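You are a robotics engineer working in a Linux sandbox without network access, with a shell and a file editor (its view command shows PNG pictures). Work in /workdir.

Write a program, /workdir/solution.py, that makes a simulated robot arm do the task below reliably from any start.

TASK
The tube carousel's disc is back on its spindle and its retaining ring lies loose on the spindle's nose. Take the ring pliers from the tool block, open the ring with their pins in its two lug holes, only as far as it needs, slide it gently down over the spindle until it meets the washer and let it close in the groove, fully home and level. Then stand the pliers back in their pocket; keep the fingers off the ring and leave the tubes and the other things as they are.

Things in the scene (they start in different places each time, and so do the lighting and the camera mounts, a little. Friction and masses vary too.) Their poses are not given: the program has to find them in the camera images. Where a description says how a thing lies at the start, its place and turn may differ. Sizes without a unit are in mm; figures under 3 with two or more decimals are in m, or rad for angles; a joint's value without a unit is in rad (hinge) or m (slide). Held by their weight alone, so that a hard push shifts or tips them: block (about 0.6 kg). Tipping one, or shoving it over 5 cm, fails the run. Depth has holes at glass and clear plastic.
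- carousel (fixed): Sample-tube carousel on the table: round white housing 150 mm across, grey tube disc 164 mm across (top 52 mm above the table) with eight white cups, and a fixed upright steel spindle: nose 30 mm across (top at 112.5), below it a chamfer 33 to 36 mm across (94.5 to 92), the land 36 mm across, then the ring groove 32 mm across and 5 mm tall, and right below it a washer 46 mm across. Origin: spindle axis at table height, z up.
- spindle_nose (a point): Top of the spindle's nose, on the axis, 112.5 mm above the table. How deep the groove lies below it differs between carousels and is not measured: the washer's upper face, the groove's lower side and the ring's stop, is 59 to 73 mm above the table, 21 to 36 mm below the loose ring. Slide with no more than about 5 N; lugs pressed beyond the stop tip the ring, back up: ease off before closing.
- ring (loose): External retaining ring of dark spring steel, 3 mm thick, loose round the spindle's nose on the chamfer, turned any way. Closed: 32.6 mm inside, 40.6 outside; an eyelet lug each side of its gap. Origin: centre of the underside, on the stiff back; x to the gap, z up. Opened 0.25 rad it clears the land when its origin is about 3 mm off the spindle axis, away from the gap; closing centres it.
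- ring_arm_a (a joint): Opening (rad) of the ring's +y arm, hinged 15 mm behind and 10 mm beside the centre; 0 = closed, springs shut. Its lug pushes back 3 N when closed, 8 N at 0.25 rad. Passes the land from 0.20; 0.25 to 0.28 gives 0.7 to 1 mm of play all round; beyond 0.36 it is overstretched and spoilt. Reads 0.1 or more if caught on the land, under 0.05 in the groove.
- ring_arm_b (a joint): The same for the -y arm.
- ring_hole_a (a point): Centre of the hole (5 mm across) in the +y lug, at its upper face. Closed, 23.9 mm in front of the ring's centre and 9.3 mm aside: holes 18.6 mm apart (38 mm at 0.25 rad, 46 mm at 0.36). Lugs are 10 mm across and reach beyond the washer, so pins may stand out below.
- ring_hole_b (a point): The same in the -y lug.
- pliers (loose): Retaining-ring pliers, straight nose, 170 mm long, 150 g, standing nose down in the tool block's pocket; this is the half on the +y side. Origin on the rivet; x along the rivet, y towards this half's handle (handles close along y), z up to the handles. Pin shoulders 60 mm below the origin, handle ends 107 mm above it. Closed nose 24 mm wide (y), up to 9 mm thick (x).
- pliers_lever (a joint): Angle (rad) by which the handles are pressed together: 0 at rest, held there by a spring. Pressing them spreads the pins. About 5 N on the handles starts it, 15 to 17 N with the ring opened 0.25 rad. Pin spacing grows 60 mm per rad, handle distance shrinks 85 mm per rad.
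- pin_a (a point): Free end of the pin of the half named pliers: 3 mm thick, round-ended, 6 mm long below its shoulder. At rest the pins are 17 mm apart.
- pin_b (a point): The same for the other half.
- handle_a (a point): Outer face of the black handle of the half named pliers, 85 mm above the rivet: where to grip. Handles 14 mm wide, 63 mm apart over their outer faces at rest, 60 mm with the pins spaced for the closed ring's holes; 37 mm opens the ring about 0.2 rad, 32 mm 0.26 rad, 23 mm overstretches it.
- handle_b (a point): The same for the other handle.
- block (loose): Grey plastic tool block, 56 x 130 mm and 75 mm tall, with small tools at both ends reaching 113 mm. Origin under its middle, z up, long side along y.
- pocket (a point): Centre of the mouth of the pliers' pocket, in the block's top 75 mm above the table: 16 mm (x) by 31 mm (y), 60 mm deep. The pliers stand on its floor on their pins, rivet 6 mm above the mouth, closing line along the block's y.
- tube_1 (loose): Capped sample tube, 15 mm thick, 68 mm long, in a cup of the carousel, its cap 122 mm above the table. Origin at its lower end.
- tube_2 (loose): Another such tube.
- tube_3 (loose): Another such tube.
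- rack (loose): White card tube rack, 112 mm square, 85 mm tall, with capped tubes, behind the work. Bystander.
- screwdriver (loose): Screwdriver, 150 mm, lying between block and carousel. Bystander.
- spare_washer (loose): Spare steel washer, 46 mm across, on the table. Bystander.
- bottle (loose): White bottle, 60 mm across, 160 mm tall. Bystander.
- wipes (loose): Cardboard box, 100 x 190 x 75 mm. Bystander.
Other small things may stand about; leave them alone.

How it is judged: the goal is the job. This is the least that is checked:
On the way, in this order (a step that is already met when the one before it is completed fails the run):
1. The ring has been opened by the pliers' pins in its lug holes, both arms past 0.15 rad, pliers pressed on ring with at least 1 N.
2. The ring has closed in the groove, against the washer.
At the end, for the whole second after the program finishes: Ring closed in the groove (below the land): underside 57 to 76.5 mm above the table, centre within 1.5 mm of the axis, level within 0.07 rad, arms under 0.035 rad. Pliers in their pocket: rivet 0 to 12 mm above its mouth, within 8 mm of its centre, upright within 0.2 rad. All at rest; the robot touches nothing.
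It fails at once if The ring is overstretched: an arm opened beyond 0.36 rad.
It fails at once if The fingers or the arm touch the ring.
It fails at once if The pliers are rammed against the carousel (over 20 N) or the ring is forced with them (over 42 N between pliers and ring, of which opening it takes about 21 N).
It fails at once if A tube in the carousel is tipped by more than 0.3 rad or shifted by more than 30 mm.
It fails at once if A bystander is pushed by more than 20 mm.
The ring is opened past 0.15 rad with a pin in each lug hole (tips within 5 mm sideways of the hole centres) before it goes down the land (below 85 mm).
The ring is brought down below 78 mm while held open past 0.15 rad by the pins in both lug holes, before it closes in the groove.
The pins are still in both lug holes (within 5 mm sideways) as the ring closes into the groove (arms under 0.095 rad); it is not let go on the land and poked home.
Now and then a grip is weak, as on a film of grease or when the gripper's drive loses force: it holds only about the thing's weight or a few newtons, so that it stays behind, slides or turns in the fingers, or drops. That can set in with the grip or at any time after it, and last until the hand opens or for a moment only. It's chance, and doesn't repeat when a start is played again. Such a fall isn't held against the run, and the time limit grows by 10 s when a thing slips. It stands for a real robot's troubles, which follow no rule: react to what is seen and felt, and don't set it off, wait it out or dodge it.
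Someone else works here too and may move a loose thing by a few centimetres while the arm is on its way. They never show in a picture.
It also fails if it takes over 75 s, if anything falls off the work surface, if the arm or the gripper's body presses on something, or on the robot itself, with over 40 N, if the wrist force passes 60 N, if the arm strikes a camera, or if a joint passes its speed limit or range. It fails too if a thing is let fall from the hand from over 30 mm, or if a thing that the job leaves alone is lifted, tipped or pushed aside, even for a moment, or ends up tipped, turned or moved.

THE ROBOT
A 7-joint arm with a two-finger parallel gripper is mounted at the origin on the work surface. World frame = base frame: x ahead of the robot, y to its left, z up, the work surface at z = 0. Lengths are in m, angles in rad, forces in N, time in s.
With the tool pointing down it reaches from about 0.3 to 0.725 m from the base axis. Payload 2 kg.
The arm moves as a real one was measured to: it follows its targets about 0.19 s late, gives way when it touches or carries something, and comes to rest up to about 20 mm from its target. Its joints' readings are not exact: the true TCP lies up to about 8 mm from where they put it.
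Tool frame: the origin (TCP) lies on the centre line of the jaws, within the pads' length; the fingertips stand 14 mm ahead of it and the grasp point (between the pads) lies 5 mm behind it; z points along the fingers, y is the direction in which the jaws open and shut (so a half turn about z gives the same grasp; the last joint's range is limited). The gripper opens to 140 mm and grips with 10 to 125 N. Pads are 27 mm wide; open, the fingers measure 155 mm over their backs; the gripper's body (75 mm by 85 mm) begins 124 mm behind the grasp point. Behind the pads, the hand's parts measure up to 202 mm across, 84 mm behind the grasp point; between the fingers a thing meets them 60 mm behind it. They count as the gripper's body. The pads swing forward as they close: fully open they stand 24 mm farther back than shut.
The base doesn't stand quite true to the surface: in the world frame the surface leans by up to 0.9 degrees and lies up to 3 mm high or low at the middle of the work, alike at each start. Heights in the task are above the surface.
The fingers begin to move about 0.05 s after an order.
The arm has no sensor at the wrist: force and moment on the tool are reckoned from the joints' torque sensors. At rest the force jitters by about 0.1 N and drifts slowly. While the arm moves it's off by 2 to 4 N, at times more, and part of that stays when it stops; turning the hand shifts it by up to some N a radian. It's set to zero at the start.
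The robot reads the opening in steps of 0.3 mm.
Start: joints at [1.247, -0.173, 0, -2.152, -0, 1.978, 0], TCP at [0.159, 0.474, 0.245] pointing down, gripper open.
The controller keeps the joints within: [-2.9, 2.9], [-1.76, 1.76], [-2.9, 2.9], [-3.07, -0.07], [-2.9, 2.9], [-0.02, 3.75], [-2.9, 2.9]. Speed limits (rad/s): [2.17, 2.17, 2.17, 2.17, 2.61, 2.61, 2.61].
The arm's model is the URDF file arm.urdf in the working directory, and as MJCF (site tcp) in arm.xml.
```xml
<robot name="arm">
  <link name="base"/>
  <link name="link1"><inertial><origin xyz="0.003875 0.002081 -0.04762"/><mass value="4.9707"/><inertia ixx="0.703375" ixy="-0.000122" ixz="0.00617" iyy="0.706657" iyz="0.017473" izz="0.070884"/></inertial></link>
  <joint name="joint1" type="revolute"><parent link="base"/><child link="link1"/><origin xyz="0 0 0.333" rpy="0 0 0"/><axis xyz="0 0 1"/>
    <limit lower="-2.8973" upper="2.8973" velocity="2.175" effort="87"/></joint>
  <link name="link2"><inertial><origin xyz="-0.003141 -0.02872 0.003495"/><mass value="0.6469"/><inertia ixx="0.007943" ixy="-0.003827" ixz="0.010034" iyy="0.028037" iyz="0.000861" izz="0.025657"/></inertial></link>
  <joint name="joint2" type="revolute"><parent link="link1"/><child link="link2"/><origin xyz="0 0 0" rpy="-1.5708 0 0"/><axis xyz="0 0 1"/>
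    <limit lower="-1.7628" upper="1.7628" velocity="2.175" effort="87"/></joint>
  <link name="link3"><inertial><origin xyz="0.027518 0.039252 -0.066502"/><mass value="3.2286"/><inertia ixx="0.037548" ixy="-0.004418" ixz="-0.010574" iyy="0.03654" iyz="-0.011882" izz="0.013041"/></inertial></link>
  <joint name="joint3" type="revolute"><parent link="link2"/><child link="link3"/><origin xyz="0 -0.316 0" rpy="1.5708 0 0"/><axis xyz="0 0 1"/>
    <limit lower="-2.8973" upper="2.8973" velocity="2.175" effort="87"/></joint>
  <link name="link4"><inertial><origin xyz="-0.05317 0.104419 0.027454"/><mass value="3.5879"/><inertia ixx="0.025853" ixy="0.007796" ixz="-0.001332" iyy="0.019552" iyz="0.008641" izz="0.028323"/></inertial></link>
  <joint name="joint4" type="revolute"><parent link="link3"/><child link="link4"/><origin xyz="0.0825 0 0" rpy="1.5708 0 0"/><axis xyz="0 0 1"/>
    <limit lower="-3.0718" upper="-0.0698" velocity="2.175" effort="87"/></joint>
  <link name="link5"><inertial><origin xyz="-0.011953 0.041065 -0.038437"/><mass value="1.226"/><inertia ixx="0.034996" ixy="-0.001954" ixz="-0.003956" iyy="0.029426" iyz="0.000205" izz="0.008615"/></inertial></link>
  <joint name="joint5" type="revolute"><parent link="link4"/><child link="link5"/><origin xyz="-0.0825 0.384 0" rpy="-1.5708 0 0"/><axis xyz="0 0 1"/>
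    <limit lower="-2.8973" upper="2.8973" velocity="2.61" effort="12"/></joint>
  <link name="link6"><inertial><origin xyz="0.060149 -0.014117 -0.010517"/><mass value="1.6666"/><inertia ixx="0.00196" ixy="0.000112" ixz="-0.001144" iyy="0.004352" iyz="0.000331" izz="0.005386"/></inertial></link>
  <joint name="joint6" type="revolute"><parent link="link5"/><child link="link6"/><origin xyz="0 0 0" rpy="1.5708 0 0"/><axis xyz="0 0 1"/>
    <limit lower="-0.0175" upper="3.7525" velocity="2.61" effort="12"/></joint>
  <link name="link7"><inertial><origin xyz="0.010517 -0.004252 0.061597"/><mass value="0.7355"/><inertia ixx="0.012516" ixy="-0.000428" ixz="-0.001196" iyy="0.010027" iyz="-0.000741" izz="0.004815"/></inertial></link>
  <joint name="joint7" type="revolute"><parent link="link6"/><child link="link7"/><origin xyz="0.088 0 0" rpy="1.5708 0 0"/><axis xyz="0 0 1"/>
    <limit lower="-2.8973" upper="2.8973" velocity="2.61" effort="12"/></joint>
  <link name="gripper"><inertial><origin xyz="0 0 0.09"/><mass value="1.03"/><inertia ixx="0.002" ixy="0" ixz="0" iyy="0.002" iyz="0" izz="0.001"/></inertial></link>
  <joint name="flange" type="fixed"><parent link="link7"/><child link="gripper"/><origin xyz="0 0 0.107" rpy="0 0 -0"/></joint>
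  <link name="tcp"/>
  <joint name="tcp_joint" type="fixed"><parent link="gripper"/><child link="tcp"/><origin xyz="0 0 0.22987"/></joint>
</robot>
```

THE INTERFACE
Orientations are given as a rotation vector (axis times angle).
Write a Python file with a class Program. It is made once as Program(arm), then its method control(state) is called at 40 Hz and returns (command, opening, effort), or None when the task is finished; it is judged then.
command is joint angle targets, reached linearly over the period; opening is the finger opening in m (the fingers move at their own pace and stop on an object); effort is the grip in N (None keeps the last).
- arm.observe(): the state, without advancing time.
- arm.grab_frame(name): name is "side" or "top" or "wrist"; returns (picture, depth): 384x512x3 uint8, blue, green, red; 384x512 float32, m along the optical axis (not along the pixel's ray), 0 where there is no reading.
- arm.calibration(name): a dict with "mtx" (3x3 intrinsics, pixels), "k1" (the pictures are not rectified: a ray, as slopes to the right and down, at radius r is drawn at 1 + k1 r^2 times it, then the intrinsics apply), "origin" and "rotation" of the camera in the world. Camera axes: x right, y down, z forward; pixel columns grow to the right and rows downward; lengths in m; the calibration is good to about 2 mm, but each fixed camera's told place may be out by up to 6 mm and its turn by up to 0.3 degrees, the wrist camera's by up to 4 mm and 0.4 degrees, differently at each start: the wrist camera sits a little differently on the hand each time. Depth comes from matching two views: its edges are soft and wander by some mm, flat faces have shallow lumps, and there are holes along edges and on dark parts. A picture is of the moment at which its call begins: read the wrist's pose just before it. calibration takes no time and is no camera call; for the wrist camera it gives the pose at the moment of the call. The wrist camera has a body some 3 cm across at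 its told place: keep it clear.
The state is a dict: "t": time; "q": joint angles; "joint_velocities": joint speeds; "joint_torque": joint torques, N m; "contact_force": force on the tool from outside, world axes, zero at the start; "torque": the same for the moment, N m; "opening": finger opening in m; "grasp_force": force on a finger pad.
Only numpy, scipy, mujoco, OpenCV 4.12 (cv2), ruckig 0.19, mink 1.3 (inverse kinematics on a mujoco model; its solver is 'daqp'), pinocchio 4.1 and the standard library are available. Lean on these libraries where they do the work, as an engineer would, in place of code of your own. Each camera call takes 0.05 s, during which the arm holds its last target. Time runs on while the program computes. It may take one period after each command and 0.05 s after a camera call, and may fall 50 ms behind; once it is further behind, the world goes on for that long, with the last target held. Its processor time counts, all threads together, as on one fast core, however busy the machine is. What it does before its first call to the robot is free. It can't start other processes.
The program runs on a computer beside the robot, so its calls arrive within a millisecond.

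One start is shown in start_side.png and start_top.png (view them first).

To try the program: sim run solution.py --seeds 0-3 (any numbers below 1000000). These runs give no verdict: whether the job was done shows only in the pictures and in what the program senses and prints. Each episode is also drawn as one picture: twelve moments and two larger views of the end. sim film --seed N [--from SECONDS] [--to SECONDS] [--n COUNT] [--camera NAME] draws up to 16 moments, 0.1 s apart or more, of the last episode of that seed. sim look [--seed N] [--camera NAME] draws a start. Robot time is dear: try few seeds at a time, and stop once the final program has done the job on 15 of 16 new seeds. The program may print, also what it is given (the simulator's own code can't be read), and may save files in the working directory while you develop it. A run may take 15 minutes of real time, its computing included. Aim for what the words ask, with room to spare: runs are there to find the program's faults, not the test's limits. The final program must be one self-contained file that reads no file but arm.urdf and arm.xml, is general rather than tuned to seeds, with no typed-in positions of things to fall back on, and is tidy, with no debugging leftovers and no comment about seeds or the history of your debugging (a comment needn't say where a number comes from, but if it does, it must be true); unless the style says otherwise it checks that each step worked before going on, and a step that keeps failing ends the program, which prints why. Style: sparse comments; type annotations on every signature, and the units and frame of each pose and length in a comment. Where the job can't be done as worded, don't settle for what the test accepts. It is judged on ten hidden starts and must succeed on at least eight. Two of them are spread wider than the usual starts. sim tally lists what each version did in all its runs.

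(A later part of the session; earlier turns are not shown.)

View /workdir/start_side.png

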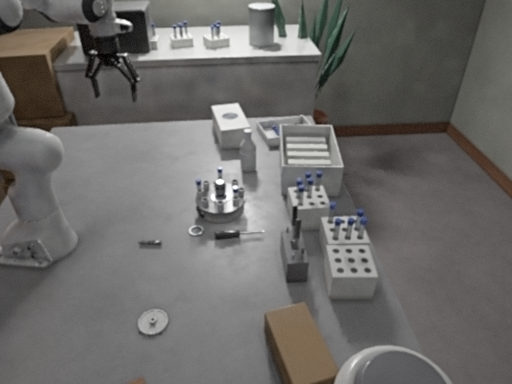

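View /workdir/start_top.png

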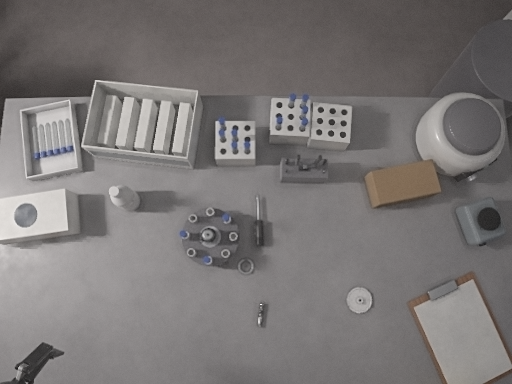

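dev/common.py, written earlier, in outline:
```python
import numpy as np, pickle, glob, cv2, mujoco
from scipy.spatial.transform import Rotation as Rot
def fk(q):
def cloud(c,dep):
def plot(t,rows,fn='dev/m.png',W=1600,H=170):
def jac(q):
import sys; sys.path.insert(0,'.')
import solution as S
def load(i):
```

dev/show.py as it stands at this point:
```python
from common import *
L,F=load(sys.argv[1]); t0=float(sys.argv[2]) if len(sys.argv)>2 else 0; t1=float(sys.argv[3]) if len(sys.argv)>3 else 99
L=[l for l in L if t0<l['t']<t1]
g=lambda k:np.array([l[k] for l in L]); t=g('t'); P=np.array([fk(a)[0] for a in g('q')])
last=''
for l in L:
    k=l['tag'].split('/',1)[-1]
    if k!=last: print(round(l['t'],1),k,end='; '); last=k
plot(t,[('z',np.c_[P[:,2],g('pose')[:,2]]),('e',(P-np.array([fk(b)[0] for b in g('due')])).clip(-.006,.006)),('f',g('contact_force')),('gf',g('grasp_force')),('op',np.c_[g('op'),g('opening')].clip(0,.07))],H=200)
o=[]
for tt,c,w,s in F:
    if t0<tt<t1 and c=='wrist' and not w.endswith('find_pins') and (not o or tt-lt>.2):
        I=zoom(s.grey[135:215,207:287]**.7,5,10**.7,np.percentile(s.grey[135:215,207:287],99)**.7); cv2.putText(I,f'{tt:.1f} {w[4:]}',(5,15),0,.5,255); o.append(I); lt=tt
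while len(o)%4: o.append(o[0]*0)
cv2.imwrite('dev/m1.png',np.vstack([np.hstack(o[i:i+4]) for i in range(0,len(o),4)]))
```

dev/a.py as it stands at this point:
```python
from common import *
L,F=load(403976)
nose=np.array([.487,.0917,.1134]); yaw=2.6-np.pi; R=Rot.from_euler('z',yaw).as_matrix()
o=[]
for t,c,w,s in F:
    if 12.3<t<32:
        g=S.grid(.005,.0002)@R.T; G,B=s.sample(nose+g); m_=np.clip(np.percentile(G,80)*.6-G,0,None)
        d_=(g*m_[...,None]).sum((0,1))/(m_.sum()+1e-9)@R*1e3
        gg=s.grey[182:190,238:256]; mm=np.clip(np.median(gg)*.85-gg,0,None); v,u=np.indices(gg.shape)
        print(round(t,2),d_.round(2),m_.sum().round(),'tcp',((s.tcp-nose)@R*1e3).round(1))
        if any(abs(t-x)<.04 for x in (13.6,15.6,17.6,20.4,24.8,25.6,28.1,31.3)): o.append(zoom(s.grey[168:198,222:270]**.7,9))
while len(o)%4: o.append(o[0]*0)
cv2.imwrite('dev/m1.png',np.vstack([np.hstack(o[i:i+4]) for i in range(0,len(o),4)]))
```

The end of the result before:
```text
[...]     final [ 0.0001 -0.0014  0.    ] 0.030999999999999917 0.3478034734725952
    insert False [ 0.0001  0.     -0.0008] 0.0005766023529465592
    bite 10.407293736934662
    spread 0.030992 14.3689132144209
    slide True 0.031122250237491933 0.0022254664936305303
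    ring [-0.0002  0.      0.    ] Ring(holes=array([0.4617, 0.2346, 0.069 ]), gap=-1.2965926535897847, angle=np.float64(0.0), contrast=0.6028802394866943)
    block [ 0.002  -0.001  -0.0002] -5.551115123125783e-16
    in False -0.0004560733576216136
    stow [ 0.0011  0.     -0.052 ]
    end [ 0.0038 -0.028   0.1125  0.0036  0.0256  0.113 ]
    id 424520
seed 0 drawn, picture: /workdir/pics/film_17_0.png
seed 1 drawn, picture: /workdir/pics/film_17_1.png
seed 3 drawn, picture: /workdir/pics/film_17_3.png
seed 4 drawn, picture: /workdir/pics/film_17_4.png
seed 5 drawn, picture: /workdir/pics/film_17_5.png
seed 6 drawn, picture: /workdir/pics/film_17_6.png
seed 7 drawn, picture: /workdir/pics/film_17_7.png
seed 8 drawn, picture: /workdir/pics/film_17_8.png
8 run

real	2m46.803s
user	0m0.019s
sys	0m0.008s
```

```bash
cd /workdir; cat > dev/sheet.py <<'E'
from common import *
cols=[]
for i in sys.argv[1:]:
    L,F=load(i); o=[]
    pick=[[f for f in F if f[2].endswith('insert_pins/look')][-1],[f for f in F if f[2].endswith('insert_pins')][-1]]+[f for f in F if f[2].endswith('fit_ring')][-2:]
    for t,c,w,s in pick:
        g=s.grey[162:202,224:270]; o.append(zoom(g**.7,5,10**.7,np.percentile(g,99)**.7))
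    g=[f for f in F if f[2]=='job/look'][-1][3].grey[105:185,217:277]; o.append(cv2.resize(zoom(g**.7,4,10**.7,np.percentile(g,99)**.7),(230,306)))
    g=[f for f in F if f[2]=='job/stow_pliers'][-1][3].grey[162:202,224:270]; o.append(zoom(g,5))
    cols.append(np.vstack(o))
cv2.imwrite('dev/m1.png',np.hstack(cols))
E
python dev/sheet.py 410110 392558 417004 393607 402531 429692 389389 424520; python dev/show.py 393607 10 >/dev/null; python dev/sheet.py 410110 392558 417004 393607 402531 429692 389389 424520
```

View /workdir/dev/m1.png

View /workdir/dev/m.png

View /workdir/pics/film_17_1.png

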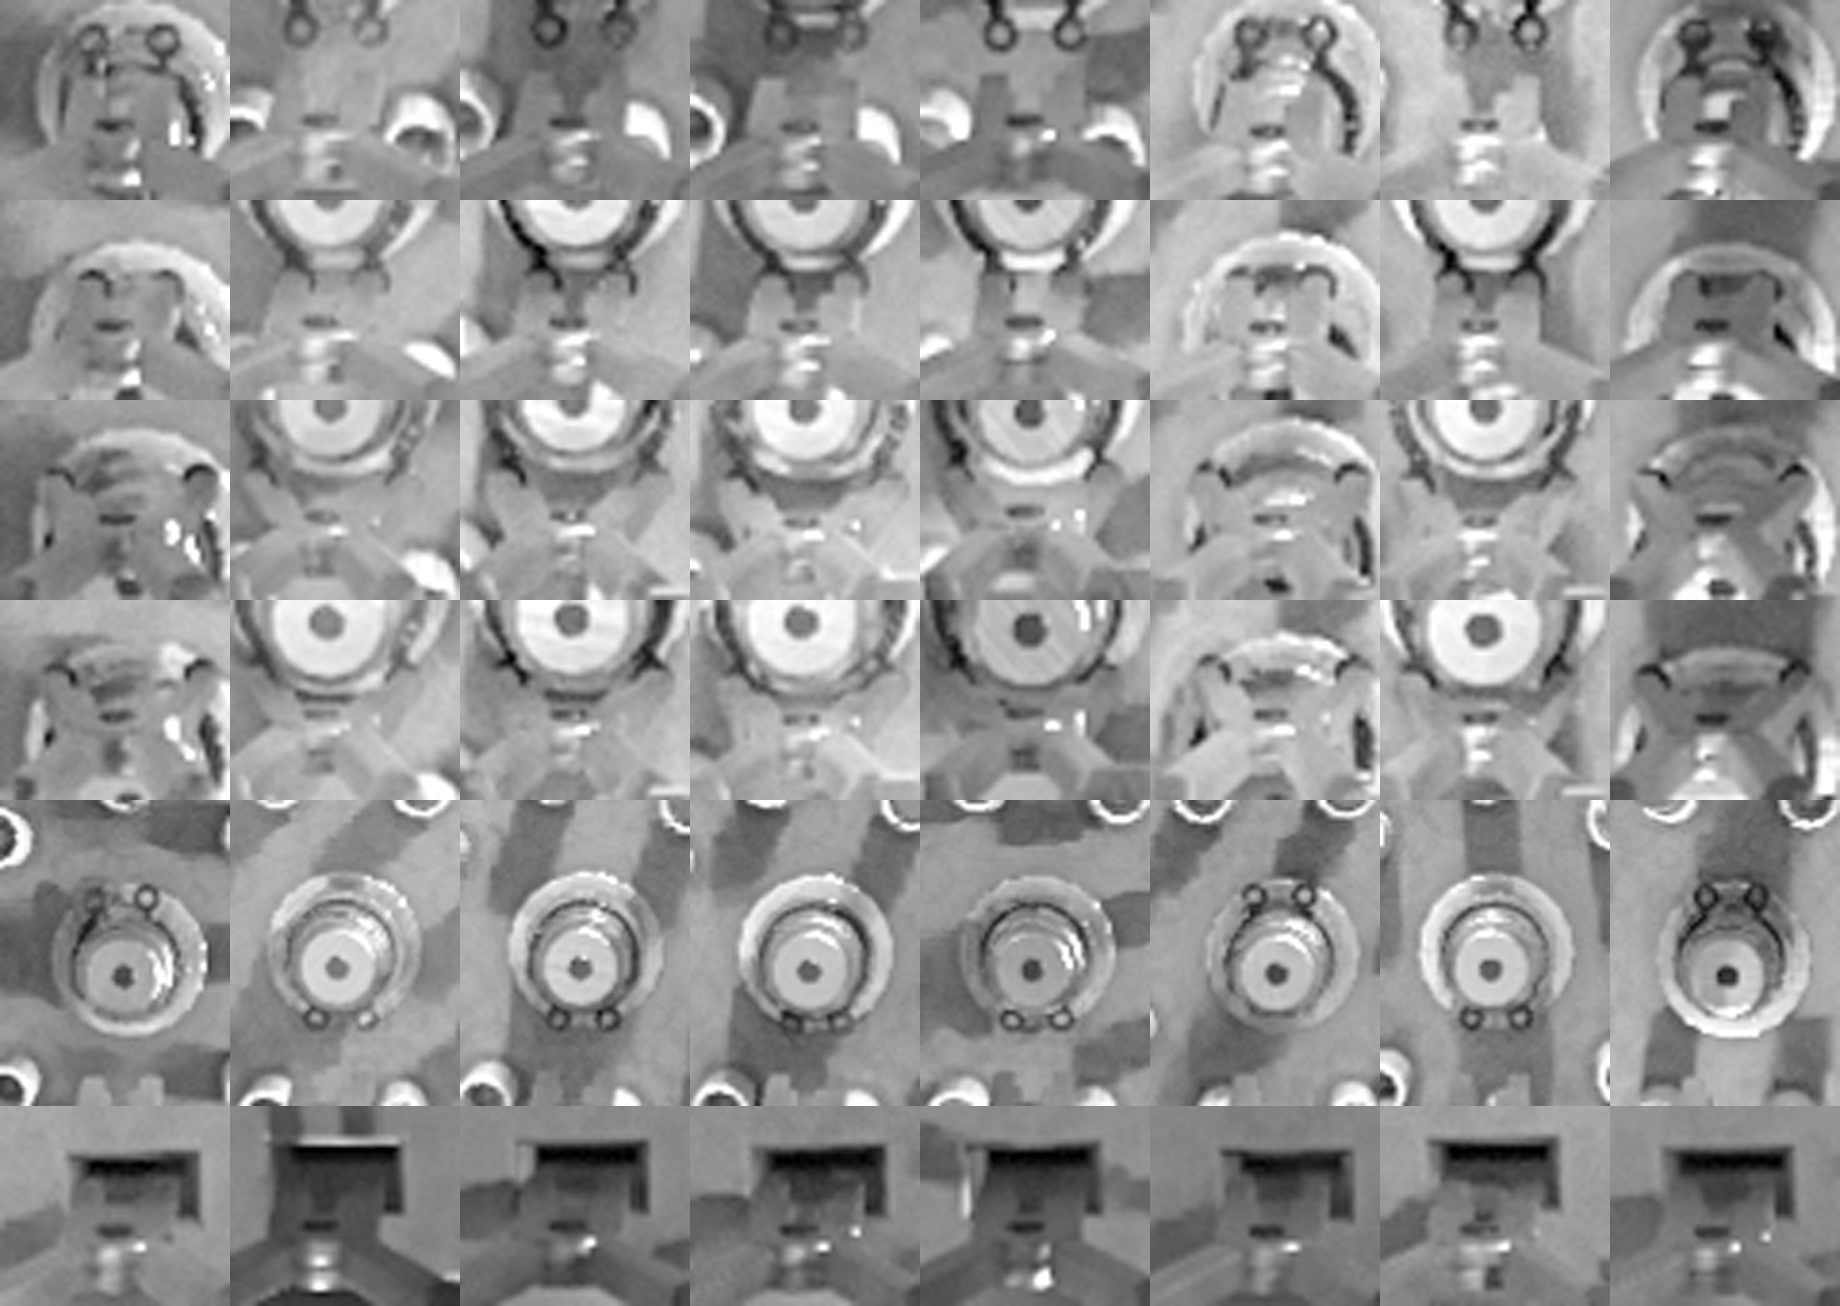

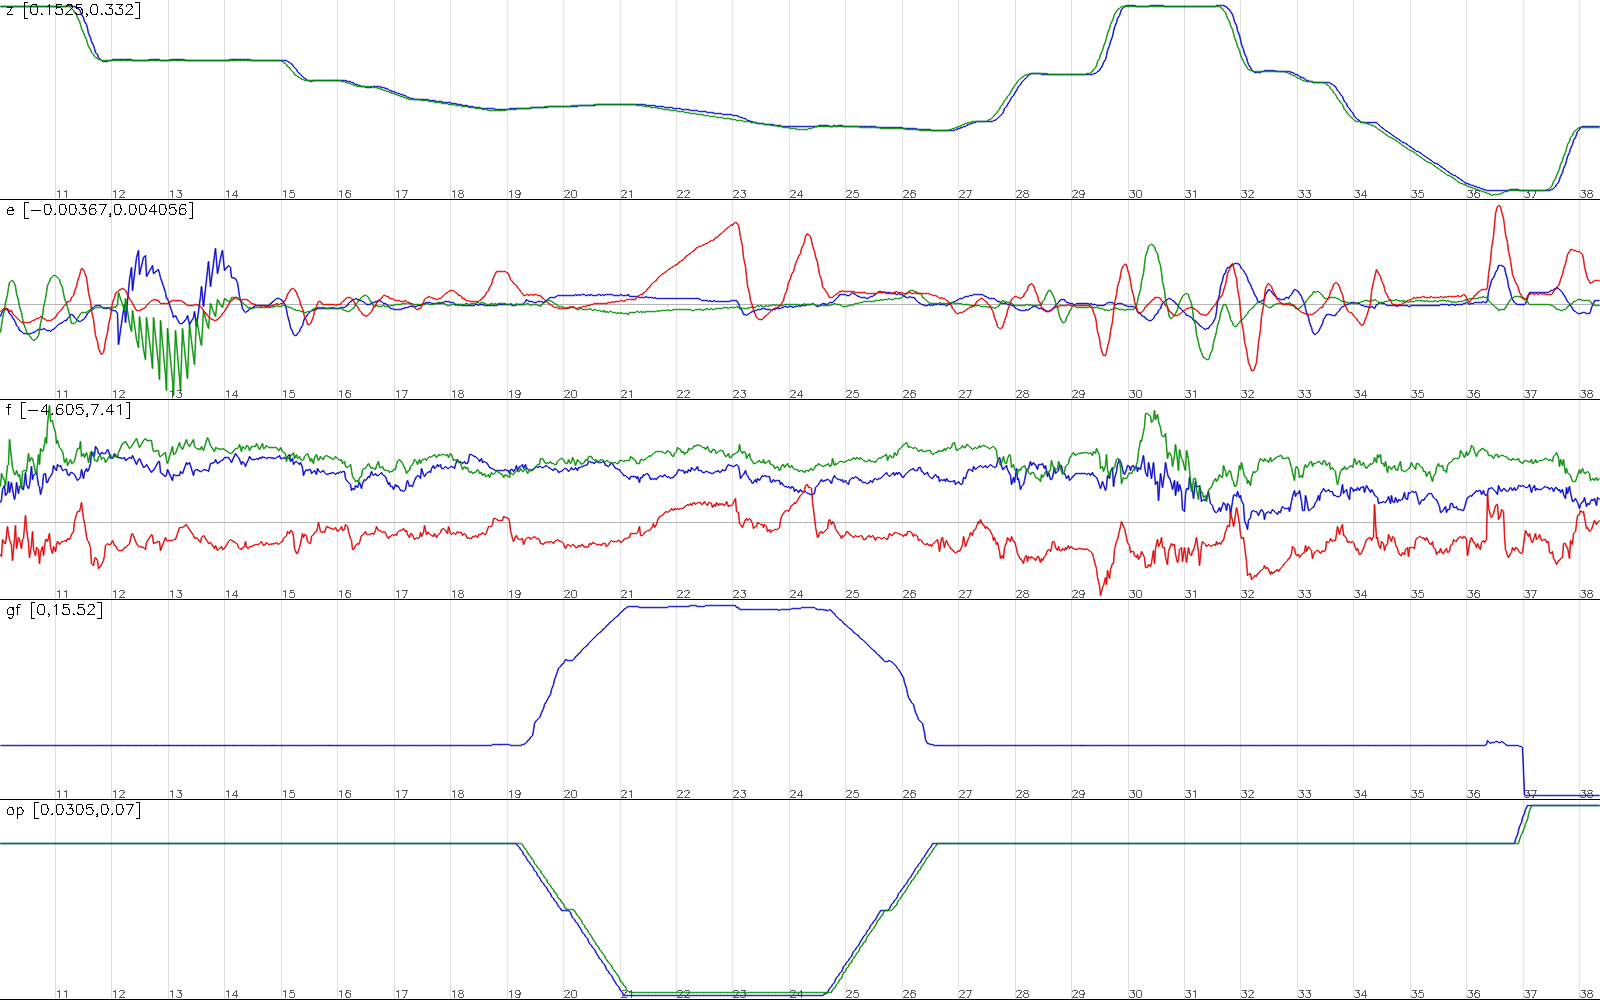

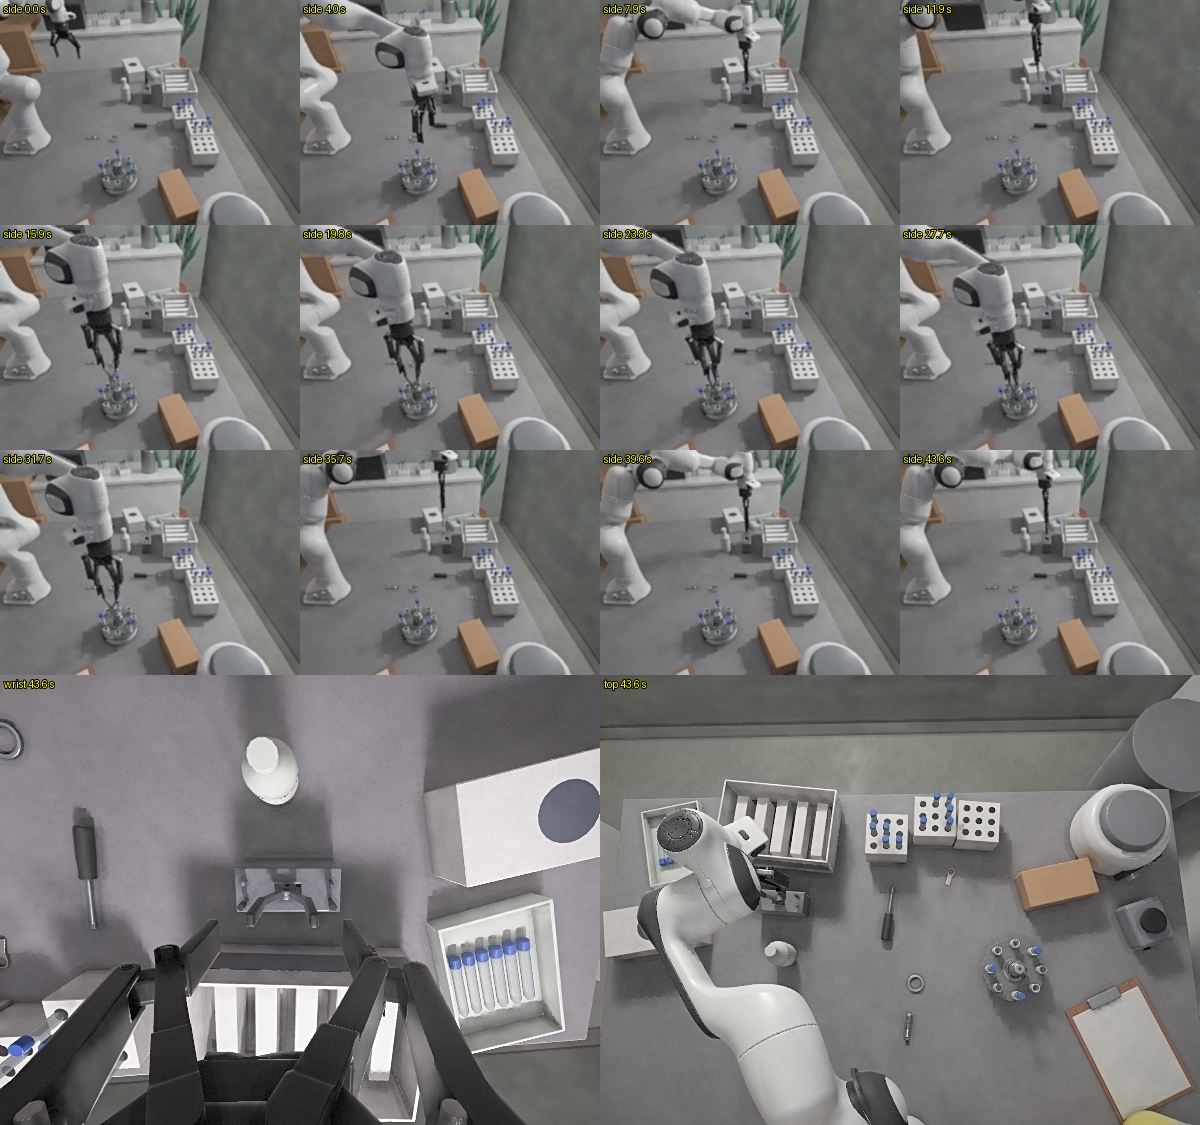

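```bash
cd /workdir; cat > dev/a.py <<'E'
from common import *
ids='410110 392558 417004 393607 402531 429692 389389 424520'.split()
def lines(I,n,sp):
    I=cv2.cvtColor(I,cv2.COLOR_GRAY2BGR); h=I.shape[0]//2
    for k in range(-n,n+1): 
        u=int(h+k*sp); I[u,::3]=(0,0,255) if k==0 else (0,200,0); I[::3,u]=(0,0,255) if k==0 else (0,200,0)
    return I
o=[];o2=[];rows=[]
for i in ids:
    L,F=load(i); sh=[f[3] for f in F if f[2]=='job/look'][:2]
    up=np.r_[-S.fit_table(sh[0].cloud(4))[:2],1]
    car,blk,by=S.survey(F[0][3]); nose=S.locate_spindle(sh,car+.1125*S.Z)
    s=[f for f in F if f[2].endswith('fit_ring')][0][3]; yaw=np.arctan2(s.tool[1,0],s.tool[0,0]); R=Rot.from_euler('z',yaw).as_matrix()
    G,B=s.sample(nose-.015*up+S.grid(.032,.00014)@R.T); I=lines(zoom(G**.7,1),3,10/.14); cv2.circle(I,(229,229),int(18/.14),(255,0,0)); o.append(I)
    s=[f for f in F if f[2].endswith('stow_pliers/look')][0][3]; m_,y=S.locate_block(s,blk+.075*S.Z,by); y=S.nearest_half_turn(y,0); R=Rot.from_euler('z',y).as_matrix()
    G,B=s.sample(m_+S.grid(.07,.0003067)@R.T); o2.append(lines(zoom(G,1),6,10/.3067)[130:330])
    K=[l for l in L if l['tag'].endswith('fit_ring/press')]; E=np.array([(fk(l['q'])[0]-fk(l['due'])[0])@R for l in K]); E=np.r_[E,np.repeat(E[-1:]*0,200-len(E),0)]; rows.append((i,np.c_[E*1e3,np.where(np.arange(200)%199==0,3.5,-1)]))
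cv2.imwrite('dev/m1.png',np.vstack([np.hstack(o[:4]),np.hstack(o[4:]),np.hstack(o2[:4]),np.hstack(o2[4:])]))
plot(np.arange(200)*.2,rows,H=120,W=1200)
E
python dev/a.py
```

View /workdir/dev/m1.png

View /workdir/dev/m.png

```text
/workdir/dev/a.py:14: RuntimeWarning: invalid value encountered in power
  G,B=s.sample(nose-.015*up+S.grid(.032,.00014)@R.T); I=lines(zoom(G**.7,1),3,10/.14); cv2.circle(I,(229,229),int(18/.14),(255,0,0)); o.append(I)
Traceback (most recent call last):
  File "/workdir/dev/a.py", line 18, in <module>
    cv2.imwrite('dev/m1.png',np.vstack([np.hstack(o[:4]),np.hstack(o[4:]),np.hstack(o2[:4]),np.hstack(o2[4:])]))
                             ~~~~~~~~~^^^^^^^^^^^^^^^^^^^^^^^^^^^^^^^^^^^^^^^^^^^^^^^^^^^^^^^^^^^^^^^^^^^^^^^^^
ValueError: all the input array dimensions except for the concatenation axis must match exactly, but along dimension 1, the array at index 0 has size 1836 and the array at index 2 has size 1828
```

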